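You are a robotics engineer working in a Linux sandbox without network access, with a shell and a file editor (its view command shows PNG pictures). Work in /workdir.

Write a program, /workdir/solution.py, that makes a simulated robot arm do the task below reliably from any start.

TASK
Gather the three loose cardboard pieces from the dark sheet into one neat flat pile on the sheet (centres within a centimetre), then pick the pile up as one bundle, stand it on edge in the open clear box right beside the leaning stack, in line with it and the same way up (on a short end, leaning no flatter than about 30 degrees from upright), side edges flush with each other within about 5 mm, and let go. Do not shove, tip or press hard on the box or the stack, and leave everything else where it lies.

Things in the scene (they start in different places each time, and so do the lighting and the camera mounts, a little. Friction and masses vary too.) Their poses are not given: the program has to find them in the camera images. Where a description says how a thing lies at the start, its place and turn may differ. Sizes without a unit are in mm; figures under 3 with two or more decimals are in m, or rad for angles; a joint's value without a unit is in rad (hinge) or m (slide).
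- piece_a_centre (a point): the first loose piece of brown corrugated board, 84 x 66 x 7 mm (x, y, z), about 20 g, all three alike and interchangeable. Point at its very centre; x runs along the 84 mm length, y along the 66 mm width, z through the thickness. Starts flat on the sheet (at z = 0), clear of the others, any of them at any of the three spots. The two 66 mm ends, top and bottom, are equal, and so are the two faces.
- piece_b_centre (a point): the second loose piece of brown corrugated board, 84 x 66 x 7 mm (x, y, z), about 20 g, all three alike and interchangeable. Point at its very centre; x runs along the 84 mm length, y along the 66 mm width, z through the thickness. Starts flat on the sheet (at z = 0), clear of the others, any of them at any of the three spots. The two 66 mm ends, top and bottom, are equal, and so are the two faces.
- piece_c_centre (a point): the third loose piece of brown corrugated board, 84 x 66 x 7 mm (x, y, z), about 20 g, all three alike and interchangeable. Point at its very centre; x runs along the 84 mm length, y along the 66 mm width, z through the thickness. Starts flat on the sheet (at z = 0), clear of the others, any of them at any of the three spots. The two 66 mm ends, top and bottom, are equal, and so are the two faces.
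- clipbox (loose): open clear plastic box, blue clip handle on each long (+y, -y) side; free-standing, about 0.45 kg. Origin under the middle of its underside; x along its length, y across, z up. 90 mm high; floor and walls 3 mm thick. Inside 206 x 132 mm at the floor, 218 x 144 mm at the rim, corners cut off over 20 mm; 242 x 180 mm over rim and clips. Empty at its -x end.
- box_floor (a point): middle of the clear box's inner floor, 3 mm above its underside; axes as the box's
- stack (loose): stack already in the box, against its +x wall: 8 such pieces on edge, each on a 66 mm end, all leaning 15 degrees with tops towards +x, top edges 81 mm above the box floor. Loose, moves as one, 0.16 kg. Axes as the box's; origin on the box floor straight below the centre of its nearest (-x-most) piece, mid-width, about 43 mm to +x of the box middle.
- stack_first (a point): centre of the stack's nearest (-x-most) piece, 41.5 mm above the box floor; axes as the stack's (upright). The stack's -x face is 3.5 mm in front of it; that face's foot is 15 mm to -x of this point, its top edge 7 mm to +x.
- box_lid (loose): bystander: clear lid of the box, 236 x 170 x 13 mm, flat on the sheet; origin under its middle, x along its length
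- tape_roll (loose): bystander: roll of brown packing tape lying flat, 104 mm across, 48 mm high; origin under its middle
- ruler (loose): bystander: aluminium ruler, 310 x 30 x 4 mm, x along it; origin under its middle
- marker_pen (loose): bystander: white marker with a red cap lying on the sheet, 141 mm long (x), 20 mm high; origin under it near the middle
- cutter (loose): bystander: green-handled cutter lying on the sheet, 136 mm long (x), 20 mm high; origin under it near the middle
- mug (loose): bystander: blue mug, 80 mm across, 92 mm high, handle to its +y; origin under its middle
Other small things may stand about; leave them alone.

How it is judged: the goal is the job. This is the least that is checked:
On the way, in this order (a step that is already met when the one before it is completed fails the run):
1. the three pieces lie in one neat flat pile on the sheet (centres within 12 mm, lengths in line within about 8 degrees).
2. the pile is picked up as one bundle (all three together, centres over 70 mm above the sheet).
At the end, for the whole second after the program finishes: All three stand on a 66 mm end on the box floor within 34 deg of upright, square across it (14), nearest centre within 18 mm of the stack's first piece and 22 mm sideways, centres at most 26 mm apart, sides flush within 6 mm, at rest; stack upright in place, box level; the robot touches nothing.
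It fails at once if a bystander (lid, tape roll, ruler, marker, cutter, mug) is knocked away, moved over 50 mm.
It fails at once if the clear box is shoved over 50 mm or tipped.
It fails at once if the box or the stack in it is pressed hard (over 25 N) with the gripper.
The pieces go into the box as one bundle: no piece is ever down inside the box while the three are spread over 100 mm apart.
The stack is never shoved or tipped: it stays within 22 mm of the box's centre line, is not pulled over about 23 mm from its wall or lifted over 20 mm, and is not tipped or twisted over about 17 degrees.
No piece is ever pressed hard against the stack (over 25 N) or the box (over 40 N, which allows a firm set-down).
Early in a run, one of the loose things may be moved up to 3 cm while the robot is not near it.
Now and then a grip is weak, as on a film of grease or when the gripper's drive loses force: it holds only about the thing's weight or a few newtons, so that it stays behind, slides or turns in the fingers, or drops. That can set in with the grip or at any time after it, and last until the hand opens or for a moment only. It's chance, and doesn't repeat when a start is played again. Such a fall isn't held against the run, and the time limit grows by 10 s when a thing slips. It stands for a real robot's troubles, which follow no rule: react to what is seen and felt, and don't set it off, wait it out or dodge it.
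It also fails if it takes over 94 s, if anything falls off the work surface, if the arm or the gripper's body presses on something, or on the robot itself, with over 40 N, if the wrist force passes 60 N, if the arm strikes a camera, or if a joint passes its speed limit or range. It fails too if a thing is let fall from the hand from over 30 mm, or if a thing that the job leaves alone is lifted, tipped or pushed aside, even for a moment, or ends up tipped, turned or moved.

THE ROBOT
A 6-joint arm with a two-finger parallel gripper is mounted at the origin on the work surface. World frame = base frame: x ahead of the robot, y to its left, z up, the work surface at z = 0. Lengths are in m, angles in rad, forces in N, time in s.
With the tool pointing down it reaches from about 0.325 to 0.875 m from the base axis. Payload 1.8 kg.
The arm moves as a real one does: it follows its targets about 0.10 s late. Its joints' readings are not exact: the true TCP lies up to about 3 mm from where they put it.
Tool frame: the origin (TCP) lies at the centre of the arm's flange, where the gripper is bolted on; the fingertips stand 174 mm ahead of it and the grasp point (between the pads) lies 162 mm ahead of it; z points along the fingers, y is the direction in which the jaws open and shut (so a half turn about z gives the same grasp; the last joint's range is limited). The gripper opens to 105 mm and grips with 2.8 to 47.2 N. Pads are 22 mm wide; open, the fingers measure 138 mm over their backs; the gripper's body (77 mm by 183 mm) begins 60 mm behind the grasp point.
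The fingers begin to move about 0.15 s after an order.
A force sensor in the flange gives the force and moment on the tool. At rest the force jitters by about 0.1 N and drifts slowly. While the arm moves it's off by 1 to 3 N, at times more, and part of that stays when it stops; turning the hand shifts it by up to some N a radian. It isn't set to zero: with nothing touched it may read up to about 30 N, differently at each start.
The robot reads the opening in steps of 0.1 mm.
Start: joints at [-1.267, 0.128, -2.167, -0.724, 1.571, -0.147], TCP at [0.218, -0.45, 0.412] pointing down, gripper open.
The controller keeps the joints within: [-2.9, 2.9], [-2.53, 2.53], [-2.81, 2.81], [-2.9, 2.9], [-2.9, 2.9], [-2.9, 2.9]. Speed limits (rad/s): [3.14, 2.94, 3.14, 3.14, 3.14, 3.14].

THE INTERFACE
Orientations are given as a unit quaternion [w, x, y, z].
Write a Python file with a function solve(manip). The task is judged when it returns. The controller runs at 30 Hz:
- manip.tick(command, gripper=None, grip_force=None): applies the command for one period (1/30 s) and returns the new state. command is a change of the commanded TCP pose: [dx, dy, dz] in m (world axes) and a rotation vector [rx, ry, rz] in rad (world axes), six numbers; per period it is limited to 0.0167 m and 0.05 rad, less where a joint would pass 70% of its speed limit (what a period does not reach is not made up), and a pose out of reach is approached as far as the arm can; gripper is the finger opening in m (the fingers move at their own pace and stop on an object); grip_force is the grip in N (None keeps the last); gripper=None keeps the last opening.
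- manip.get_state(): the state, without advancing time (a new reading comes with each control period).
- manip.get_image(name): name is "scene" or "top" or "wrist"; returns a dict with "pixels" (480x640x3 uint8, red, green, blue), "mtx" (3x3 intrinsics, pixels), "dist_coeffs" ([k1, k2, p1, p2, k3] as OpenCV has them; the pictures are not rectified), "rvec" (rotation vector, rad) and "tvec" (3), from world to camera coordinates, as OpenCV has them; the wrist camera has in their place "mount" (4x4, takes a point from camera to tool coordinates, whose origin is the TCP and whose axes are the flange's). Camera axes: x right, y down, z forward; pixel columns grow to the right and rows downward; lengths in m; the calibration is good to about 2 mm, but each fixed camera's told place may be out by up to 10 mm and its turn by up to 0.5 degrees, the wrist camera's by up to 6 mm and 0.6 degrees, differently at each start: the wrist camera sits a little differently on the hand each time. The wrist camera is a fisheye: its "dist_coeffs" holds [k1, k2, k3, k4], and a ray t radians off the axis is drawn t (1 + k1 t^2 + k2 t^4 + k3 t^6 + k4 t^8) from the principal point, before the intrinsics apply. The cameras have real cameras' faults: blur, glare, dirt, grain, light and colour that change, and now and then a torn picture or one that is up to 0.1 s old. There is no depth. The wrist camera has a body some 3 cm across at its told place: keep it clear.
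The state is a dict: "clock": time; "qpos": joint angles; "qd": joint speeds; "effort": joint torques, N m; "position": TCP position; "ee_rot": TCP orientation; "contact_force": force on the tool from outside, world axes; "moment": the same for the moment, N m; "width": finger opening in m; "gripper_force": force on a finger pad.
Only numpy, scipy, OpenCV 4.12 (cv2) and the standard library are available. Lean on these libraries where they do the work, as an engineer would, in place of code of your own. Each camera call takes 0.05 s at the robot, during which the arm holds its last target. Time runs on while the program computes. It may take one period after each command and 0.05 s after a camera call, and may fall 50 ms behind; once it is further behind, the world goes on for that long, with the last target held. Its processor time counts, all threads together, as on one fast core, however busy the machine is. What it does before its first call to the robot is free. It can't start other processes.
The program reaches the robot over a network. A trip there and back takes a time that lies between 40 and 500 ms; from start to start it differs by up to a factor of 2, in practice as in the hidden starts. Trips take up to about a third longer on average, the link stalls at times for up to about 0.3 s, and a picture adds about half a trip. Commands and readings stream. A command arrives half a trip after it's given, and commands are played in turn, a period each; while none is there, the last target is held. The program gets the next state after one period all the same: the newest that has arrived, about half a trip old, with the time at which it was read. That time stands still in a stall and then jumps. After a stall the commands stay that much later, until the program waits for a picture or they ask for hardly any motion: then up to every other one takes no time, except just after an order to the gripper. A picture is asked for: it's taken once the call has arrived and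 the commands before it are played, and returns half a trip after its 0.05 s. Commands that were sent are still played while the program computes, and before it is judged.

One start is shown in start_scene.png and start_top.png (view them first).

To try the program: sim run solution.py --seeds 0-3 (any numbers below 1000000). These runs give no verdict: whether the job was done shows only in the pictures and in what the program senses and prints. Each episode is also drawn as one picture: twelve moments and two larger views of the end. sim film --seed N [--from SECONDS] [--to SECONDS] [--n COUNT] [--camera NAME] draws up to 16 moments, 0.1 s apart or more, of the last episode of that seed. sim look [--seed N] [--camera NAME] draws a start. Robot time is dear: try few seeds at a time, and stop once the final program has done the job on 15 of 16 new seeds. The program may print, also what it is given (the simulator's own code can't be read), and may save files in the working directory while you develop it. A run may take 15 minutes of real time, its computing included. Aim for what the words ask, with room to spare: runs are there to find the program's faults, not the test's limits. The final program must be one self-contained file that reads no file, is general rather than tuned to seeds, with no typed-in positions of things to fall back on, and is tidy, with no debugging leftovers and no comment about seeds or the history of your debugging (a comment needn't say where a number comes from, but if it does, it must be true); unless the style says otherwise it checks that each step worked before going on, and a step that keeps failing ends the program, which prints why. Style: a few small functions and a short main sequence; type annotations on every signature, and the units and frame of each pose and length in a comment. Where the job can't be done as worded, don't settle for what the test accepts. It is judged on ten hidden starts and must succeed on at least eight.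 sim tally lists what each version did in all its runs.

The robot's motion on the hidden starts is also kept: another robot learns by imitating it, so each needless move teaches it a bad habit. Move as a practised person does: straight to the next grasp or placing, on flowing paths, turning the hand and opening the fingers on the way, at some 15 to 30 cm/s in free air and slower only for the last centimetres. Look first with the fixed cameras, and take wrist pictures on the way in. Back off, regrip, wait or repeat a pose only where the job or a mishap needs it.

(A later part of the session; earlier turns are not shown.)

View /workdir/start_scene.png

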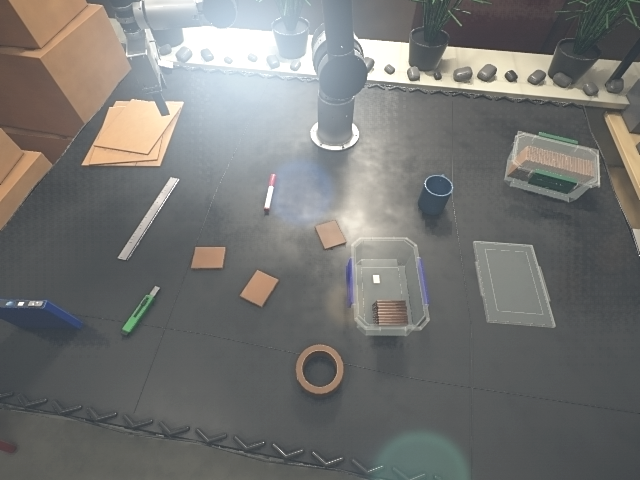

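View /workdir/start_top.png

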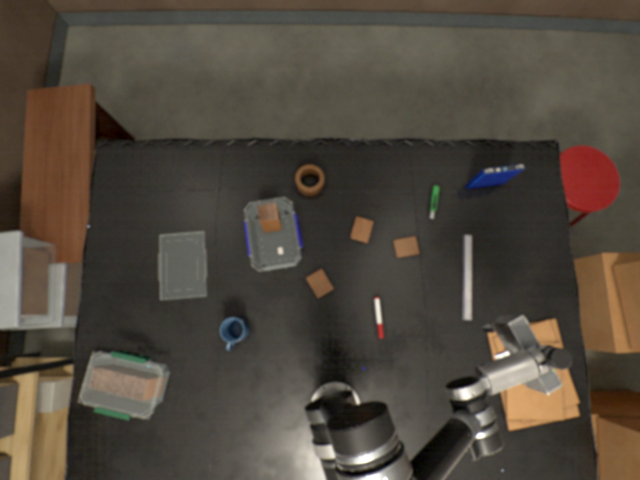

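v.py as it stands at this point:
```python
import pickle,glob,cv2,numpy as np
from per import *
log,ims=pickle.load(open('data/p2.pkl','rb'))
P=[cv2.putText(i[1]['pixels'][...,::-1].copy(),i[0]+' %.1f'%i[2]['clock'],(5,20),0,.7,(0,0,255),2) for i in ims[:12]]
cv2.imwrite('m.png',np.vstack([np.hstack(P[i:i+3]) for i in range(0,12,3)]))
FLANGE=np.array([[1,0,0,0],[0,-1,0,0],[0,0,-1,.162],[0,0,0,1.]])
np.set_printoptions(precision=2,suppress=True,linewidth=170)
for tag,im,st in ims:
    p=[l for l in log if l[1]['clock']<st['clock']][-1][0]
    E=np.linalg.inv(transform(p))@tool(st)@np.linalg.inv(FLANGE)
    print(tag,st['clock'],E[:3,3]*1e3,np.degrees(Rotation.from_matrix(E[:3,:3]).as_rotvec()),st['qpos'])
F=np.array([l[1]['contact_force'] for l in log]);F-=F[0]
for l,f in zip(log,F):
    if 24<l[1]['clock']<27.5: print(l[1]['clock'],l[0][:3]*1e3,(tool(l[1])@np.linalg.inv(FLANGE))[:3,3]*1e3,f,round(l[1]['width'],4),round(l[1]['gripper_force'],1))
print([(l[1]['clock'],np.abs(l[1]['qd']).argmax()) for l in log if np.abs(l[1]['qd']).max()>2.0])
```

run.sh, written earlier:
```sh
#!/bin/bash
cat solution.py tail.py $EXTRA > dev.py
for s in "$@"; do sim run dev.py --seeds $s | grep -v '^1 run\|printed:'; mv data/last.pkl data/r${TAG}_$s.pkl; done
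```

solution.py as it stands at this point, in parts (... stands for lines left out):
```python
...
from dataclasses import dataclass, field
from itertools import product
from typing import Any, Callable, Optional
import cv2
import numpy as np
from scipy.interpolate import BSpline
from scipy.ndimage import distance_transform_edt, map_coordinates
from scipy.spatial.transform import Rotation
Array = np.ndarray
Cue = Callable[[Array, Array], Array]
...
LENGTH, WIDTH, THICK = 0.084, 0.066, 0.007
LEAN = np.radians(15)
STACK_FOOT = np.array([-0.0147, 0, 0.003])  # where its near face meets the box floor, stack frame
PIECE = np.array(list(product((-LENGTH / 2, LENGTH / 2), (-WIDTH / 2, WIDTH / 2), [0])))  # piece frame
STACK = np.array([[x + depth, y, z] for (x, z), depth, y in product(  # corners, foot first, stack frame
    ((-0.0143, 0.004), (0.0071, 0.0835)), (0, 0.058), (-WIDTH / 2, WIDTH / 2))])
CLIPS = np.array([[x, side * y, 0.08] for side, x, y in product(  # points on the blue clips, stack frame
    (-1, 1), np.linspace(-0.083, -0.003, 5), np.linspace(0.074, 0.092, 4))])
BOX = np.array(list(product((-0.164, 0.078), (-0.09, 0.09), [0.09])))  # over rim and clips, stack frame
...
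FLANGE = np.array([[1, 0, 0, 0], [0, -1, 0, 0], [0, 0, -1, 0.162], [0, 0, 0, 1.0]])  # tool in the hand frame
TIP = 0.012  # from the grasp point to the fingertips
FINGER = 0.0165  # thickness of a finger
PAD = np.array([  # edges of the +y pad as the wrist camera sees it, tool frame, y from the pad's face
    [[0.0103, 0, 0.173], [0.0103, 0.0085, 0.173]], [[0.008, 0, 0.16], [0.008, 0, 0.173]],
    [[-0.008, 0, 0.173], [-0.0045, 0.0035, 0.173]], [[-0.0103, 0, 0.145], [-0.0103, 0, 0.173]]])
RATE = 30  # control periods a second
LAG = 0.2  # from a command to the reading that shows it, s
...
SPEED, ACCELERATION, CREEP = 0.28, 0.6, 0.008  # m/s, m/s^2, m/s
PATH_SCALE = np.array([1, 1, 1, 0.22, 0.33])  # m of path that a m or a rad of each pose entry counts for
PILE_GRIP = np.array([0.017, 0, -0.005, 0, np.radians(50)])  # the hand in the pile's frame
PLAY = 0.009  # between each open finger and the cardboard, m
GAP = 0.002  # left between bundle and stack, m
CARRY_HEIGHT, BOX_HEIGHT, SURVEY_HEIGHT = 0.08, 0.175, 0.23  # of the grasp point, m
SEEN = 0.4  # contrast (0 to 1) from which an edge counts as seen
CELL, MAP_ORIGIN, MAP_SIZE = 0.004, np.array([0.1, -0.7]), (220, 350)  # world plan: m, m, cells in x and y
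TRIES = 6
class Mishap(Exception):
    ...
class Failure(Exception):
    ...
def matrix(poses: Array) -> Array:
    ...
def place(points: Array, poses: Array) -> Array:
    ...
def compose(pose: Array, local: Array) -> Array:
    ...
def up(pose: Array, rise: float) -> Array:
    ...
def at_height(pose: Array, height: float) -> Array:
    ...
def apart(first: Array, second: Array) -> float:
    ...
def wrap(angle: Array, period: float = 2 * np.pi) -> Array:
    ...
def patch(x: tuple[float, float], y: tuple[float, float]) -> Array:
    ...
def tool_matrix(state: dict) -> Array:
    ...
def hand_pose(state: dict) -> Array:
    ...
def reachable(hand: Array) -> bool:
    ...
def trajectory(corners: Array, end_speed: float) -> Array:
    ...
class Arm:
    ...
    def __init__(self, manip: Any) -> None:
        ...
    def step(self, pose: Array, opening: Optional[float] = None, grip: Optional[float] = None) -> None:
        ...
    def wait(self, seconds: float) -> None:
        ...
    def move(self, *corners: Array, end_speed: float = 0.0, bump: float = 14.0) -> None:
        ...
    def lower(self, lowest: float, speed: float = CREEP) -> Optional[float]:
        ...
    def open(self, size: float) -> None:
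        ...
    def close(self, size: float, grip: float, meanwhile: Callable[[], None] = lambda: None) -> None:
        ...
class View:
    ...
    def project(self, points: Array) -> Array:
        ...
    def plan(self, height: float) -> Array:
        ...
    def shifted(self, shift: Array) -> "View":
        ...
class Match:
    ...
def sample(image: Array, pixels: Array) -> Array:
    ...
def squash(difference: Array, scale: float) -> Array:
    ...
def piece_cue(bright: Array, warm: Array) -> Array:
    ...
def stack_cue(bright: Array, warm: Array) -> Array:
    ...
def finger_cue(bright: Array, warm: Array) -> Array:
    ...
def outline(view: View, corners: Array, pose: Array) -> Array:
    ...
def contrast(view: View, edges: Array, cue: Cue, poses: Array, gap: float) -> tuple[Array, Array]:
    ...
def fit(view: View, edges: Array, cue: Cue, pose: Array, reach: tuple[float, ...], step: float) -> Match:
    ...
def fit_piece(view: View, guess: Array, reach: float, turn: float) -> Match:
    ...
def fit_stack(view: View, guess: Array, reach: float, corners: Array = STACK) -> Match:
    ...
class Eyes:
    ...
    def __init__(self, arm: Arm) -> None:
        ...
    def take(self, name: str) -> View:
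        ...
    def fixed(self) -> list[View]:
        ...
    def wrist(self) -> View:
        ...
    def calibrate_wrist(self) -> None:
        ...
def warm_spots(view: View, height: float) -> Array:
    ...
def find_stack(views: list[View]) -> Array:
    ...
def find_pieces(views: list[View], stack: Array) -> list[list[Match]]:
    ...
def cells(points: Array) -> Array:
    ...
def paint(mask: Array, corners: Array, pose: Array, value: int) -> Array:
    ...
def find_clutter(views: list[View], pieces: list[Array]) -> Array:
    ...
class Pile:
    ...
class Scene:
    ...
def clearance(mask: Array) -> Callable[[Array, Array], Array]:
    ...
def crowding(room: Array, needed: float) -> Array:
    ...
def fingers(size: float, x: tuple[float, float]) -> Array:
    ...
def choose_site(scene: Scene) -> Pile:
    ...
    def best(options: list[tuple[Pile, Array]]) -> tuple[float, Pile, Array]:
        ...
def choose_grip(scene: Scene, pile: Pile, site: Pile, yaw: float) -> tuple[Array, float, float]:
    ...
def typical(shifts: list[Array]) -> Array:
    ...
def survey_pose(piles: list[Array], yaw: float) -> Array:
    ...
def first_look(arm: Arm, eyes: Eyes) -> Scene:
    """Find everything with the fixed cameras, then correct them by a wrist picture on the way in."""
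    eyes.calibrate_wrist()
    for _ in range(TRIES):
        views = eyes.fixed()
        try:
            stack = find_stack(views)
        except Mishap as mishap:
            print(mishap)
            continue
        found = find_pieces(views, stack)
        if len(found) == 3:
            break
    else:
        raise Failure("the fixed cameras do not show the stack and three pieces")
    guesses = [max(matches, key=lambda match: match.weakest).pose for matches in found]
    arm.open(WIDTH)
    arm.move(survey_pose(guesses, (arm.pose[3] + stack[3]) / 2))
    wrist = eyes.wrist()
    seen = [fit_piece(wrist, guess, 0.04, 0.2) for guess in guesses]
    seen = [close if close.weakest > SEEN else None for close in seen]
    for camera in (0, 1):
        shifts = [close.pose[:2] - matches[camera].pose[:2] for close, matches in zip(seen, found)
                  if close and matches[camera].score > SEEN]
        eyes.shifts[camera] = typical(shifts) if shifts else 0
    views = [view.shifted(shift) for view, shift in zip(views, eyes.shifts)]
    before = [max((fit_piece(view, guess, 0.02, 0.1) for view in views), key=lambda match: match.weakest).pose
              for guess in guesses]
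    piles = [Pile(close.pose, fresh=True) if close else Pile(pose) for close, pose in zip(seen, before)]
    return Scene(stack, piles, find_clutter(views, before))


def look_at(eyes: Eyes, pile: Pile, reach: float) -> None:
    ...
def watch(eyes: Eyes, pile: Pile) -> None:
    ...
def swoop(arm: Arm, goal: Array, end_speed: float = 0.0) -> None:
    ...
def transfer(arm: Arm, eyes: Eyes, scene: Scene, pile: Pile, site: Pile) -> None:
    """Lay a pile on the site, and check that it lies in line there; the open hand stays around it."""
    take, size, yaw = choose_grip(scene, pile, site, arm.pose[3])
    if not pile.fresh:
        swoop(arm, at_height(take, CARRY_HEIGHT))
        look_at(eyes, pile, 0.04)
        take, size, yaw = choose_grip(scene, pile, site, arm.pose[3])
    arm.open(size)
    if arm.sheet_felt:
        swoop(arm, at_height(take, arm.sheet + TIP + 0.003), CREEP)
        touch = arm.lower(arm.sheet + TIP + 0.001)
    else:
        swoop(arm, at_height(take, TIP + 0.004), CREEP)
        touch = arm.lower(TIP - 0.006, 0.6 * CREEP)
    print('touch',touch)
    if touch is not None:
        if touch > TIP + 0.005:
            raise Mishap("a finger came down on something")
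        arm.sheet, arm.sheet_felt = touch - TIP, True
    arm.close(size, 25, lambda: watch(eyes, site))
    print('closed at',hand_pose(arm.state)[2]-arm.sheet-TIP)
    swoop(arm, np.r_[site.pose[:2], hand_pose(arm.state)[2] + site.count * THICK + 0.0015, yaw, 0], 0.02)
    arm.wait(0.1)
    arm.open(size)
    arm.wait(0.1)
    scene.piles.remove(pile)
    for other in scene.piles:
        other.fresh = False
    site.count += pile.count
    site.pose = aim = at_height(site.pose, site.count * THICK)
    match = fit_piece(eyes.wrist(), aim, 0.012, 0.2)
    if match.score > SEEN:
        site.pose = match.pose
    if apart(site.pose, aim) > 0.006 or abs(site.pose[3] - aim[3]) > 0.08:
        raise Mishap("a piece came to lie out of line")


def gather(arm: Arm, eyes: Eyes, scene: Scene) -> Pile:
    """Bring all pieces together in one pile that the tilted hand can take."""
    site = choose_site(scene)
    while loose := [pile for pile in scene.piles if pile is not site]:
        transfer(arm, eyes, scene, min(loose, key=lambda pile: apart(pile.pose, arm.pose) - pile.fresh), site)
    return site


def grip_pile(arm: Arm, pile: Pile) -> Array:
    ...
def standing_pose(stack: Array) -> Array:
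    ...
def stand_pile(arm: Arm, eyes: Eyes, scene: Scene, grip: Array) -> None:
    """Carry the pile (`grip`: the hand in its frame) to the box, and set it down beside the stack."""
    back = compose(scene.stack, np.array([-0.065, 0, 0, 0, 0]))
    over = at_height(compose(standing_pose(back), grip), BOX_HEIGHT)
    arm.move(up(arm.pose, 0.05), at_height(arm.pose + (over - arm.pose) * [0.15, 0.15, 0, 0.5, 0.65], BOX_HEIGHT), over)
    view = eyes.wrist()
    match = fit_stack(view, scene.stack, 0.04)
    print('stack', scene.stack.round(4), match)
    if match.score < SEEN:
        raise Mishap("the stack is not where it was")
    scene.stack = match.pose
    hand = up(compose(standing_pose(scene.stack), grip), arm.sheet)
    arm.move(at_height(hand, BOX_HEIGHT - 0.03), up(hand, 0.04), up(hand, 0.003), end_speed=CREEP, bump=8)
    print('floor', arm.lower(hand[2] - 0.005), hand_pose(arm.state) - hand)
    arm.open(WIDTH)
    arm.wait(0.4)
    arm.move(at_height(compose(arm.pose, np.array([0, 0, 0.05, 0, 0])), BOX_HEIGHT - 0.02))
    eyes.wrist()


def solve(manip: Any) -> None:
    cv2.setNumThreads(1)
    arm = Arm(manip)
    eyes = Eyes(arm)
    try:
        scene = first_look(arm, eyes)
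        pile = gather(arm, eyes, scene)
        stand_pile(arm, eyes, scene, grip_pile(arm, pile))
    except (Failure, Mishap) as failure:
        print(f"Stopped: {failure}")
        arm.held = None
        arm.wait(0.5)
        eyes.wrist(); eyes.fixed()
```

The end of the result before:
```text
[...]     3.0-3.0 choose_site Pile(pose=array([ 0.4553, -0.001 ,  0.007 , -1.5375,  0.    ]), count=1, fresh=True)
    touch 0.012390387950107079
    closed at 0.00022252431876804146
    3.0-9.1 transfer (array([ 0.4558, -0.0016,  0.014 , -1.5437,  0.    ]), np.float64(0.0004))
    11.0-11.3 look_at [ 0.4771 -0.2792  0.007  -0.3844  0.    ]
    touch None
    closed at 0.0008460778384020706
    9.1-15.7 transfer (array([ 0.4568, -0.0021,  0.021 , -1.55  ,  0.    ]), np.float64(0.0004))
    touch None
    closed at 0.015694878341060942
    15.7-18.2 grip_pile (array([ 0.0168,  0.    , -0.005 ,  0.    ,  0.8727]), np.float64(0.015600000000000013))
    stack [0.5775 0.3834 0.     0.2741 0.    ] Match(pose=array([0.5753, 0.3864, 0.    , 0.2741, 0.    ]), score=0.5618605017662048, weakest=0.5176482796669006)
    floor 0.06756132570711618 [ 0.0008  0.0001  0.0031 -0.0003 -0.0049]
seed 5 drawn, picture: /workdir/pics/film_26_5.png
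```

```bash
cd /workdir; cat > ends.py <<'E'
import pickle,sys,cv2,numpy as np
rows=[]
for t in sys.argv[1:]:
    log,ims=pickle.load(open(f'data/r{t}.pkl','rb'))
    W=[i for i in ims if i[0]=='wrist'][-3:]
    rows.append(np.hstack([cv2.putText(i[1]['pixels'][40:440,90:410,::-1].copy(),t+' %.1f'%i[2]['clock'],(5,20),0,.7,(0,0,255),2) for i in W]))
if len(rows)%2: rows.append(0*rows[0])
cv2.imwrite('m.png',np.vstack([np.hstack(rows[i:i+2]) for i in range(0,len(rows),2)]))
E
python ends.py _0 _1 _2 _3 _4 _5
```

View /workdir/m.png

View /workdir/pics/film_26_5.png

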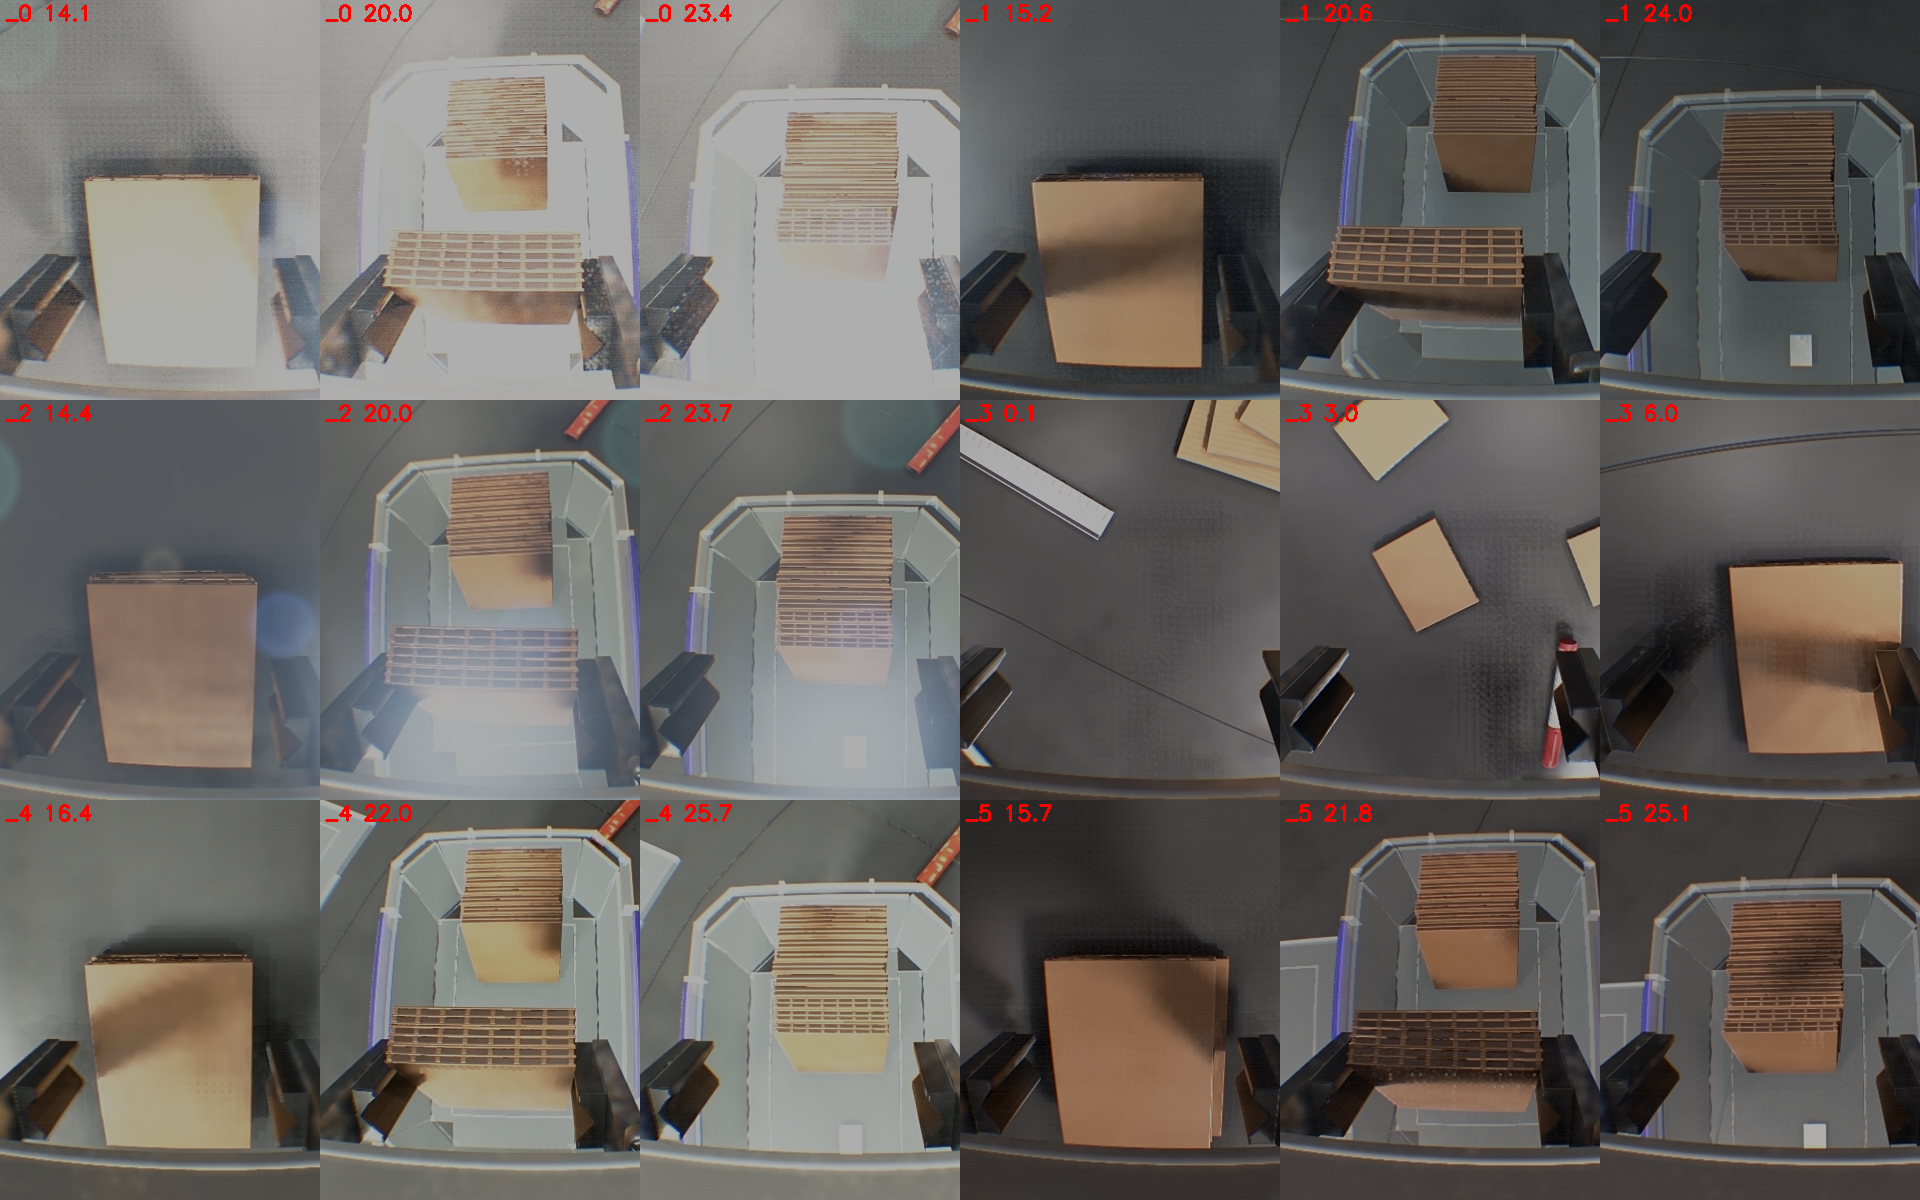

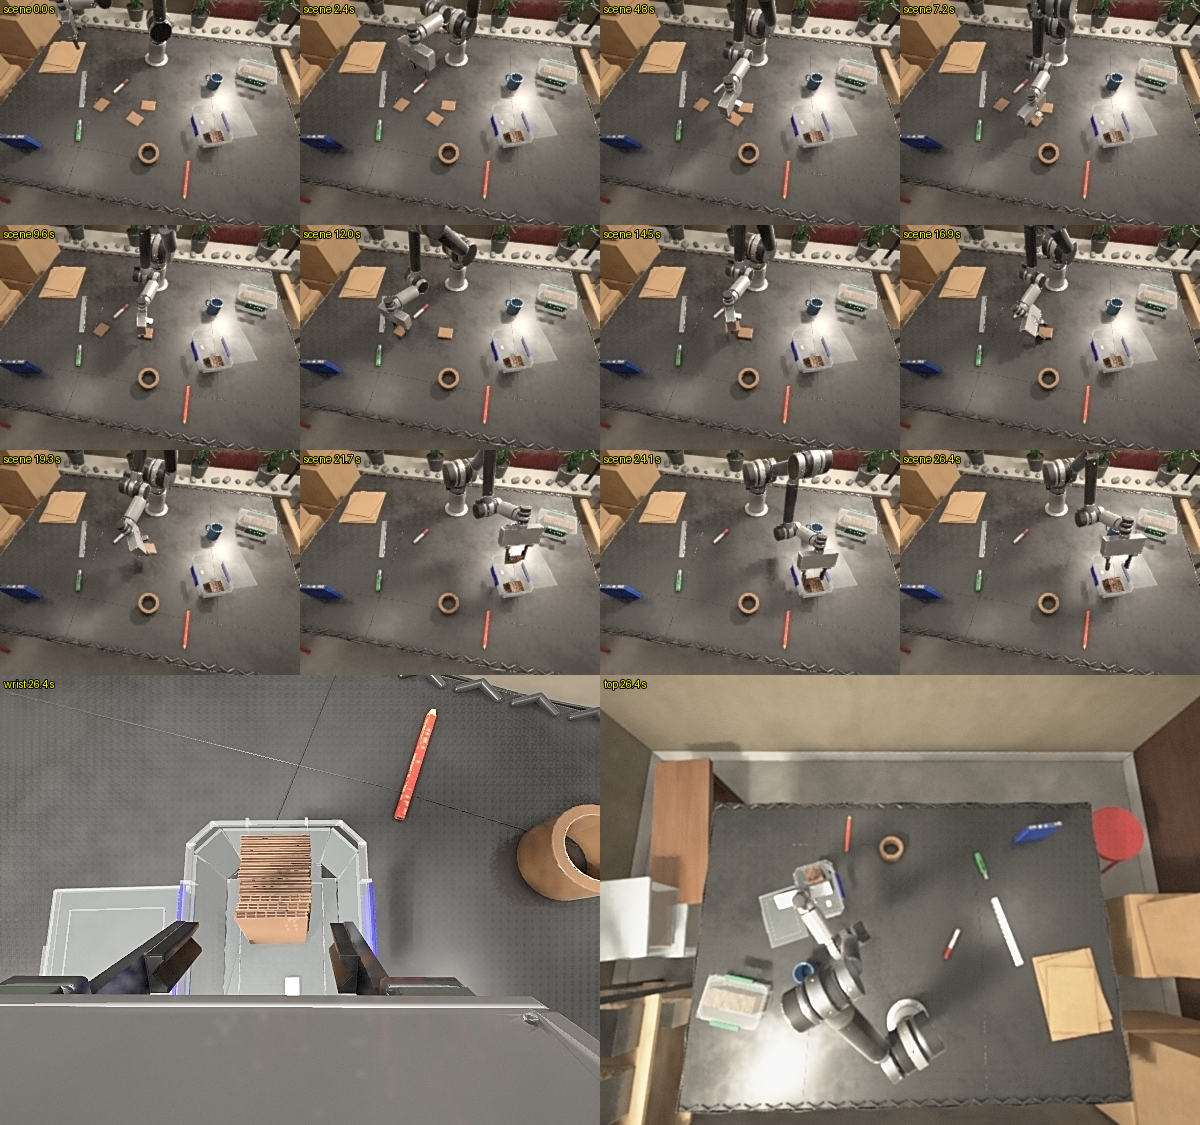

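```bash
cd /workdir; python - <<'E'
s=open('solution.py').read()
def rep(a,b):
    global s
    assert s.count(a)==1,a
    s=s.replace(a,b)
rep('''    if not pile.fresh:
        swoop(arm, at_height(take, CARRY_HEIGHT))
        look_at(eyes, pile, 0.04)
        take, size, yaw = choose_grip(scene, pile, site, arm.pose[3])
''','''    arm.open(size)
    swoop(arm, at_height(take, CARRY_HEIGHT))
    look_at(eyes, pile, 0.04)
    take, size, yaw = choose_grip(scene, pile, site, arm.pose[3])
''')
rep('    arm.open(WIDTH)\n    arm.move(survey','    arm.move(survey')
rep(' - pile.fresh)',')')
rep('''        arm.wait(0.5)
        eyes.wrist(); eyes.fixed()
''','''        arm.open(LENGTH)
        eyes.wrist()
        arm.move(up(arm.pose,.06),survey_pose([p.pose for p in scene.piles]+[hand_pose(arm.state)],arm.pose[3]))
        eyes.wrist(); eyes.fixed()
        _pk.dump((scene.stack,[(p.pose,p.count) for p in scene.piles],eyes.shifts,eyes.mount_error,arm.sheet),open(f'data/info_{_tm.time():.0f}.pkl','wb'))
''')
open('solution.py','w').write(s)
E
cat > inj.sh <<'E'
#!/bin/bash
# inj.sh seed grip_index delay ticks tag : let the fingers give way for some ticks, some time after the n-th closing order
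cat > inj.py <<F
_t0=_Rec.tick; _S=dict(n=0,k=None,g=None)
def _tick(s,c,g=None,f=None):
    if f is not None and g is not None and g<.07:
        _S['n']+=1
        if _S['n']==$2: _S['k']=0; _S['g']=g; _S['moved']=False
    if _S['k'] is not None:
        _S['moved']|=c[2]>1e-4
        if _S['moved']:
            _S['k']+=1
            if _S['k']==int($3*30)+1: g=_S['g']+.0175; print('INJECT',s.t)
            if _S['k']==int($3*30)+1+$4: g=_S['g']; _S['k']=None
    return _t0(s,c,g,f)
_Rec.tick=_tick
F
EXTRA=inj.py TAG=$5 ./run.sh $1
E
chmod +x inj.sh; ./inj.sh 1 3 0.25 8 a | tail -4; ./inj.sh 4 3 0.6 8 b| tail -4; ./inj.sh 12 3 1.1 8 c| tail -4; ./inj.sh 2 2 0.7 8 d| tail -4;  ./inj.sh 3 3 0.4 3 e| tail -5
cat > v.py <<'E'
import pickle,sys,cv2,numpy as np
rows=[]
for t in sys.argv[1:]:
    log,ims=pickle.load(open(f'data/r{t}.pkl','rb'))
    rows.append(np.hstack([cv2.putText(p[...,::-1].copy(),t,(5,20),0,.7,(0,0,255),2) for p in (ims[-4][1]['pixels'],ims[-3][1]['pixels'],cv2.resize(ims[-2][1]['pixels'][130:370,140:460],None,fx=2,fy=2))]))
cv2.imwrite('m.png',np.vstack(rows))
E
python v.py a_1 b_4 c_12 d_2 e_3
```

View /workdir/m.png

```text
    touch None
    closed at 0.0008345018354498079
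    Stopped: the cardboard slipped out of the fingers
seed 1 drawn, picture: /workdir/pics/film_27_1.png
    16.4-18.9 grip_pile (array([ 0.0166,  0.    , -0.005 ,  0.    ,  0.8727]), np.float64(0.015600000000000013))
    INJECT 19.525
    Stopped: the cardboard slipped out of the fingers
seed 4 drawn, picture: /workdir/pics/film_28_4.png
    16.1-18.5 grip_pile (array([ 0.0164,  0.    , -0.005 ,  0.    ,  0.8727]), np.float64(0.015600000000000013))
    INJECT 19.625
    Stopped: the cardboard slipped out of the fingers
seed 12 drawn, picture: /workdir/pics/film_29_12.png
    closed at 0.0005780150356502478
    INJECT 13.9583
    Stopped: the cardboard slipped out of the fingers
seed 2 drawn, picture: /workdir/pics/film_30_2.png
    closed at 0.0159499565692971
    16.7-19.3 grip_pile (array([ 0.0163,  0.    , -0.005 ,  0.    ,  0.8727]), np.float64(0.015333333333333348))
    INJECT 19.6667
    Stopped: the cardboard slipped out of the fingers
seed 3 drawn, picture: /workdir/pics/film_31_3.png
```

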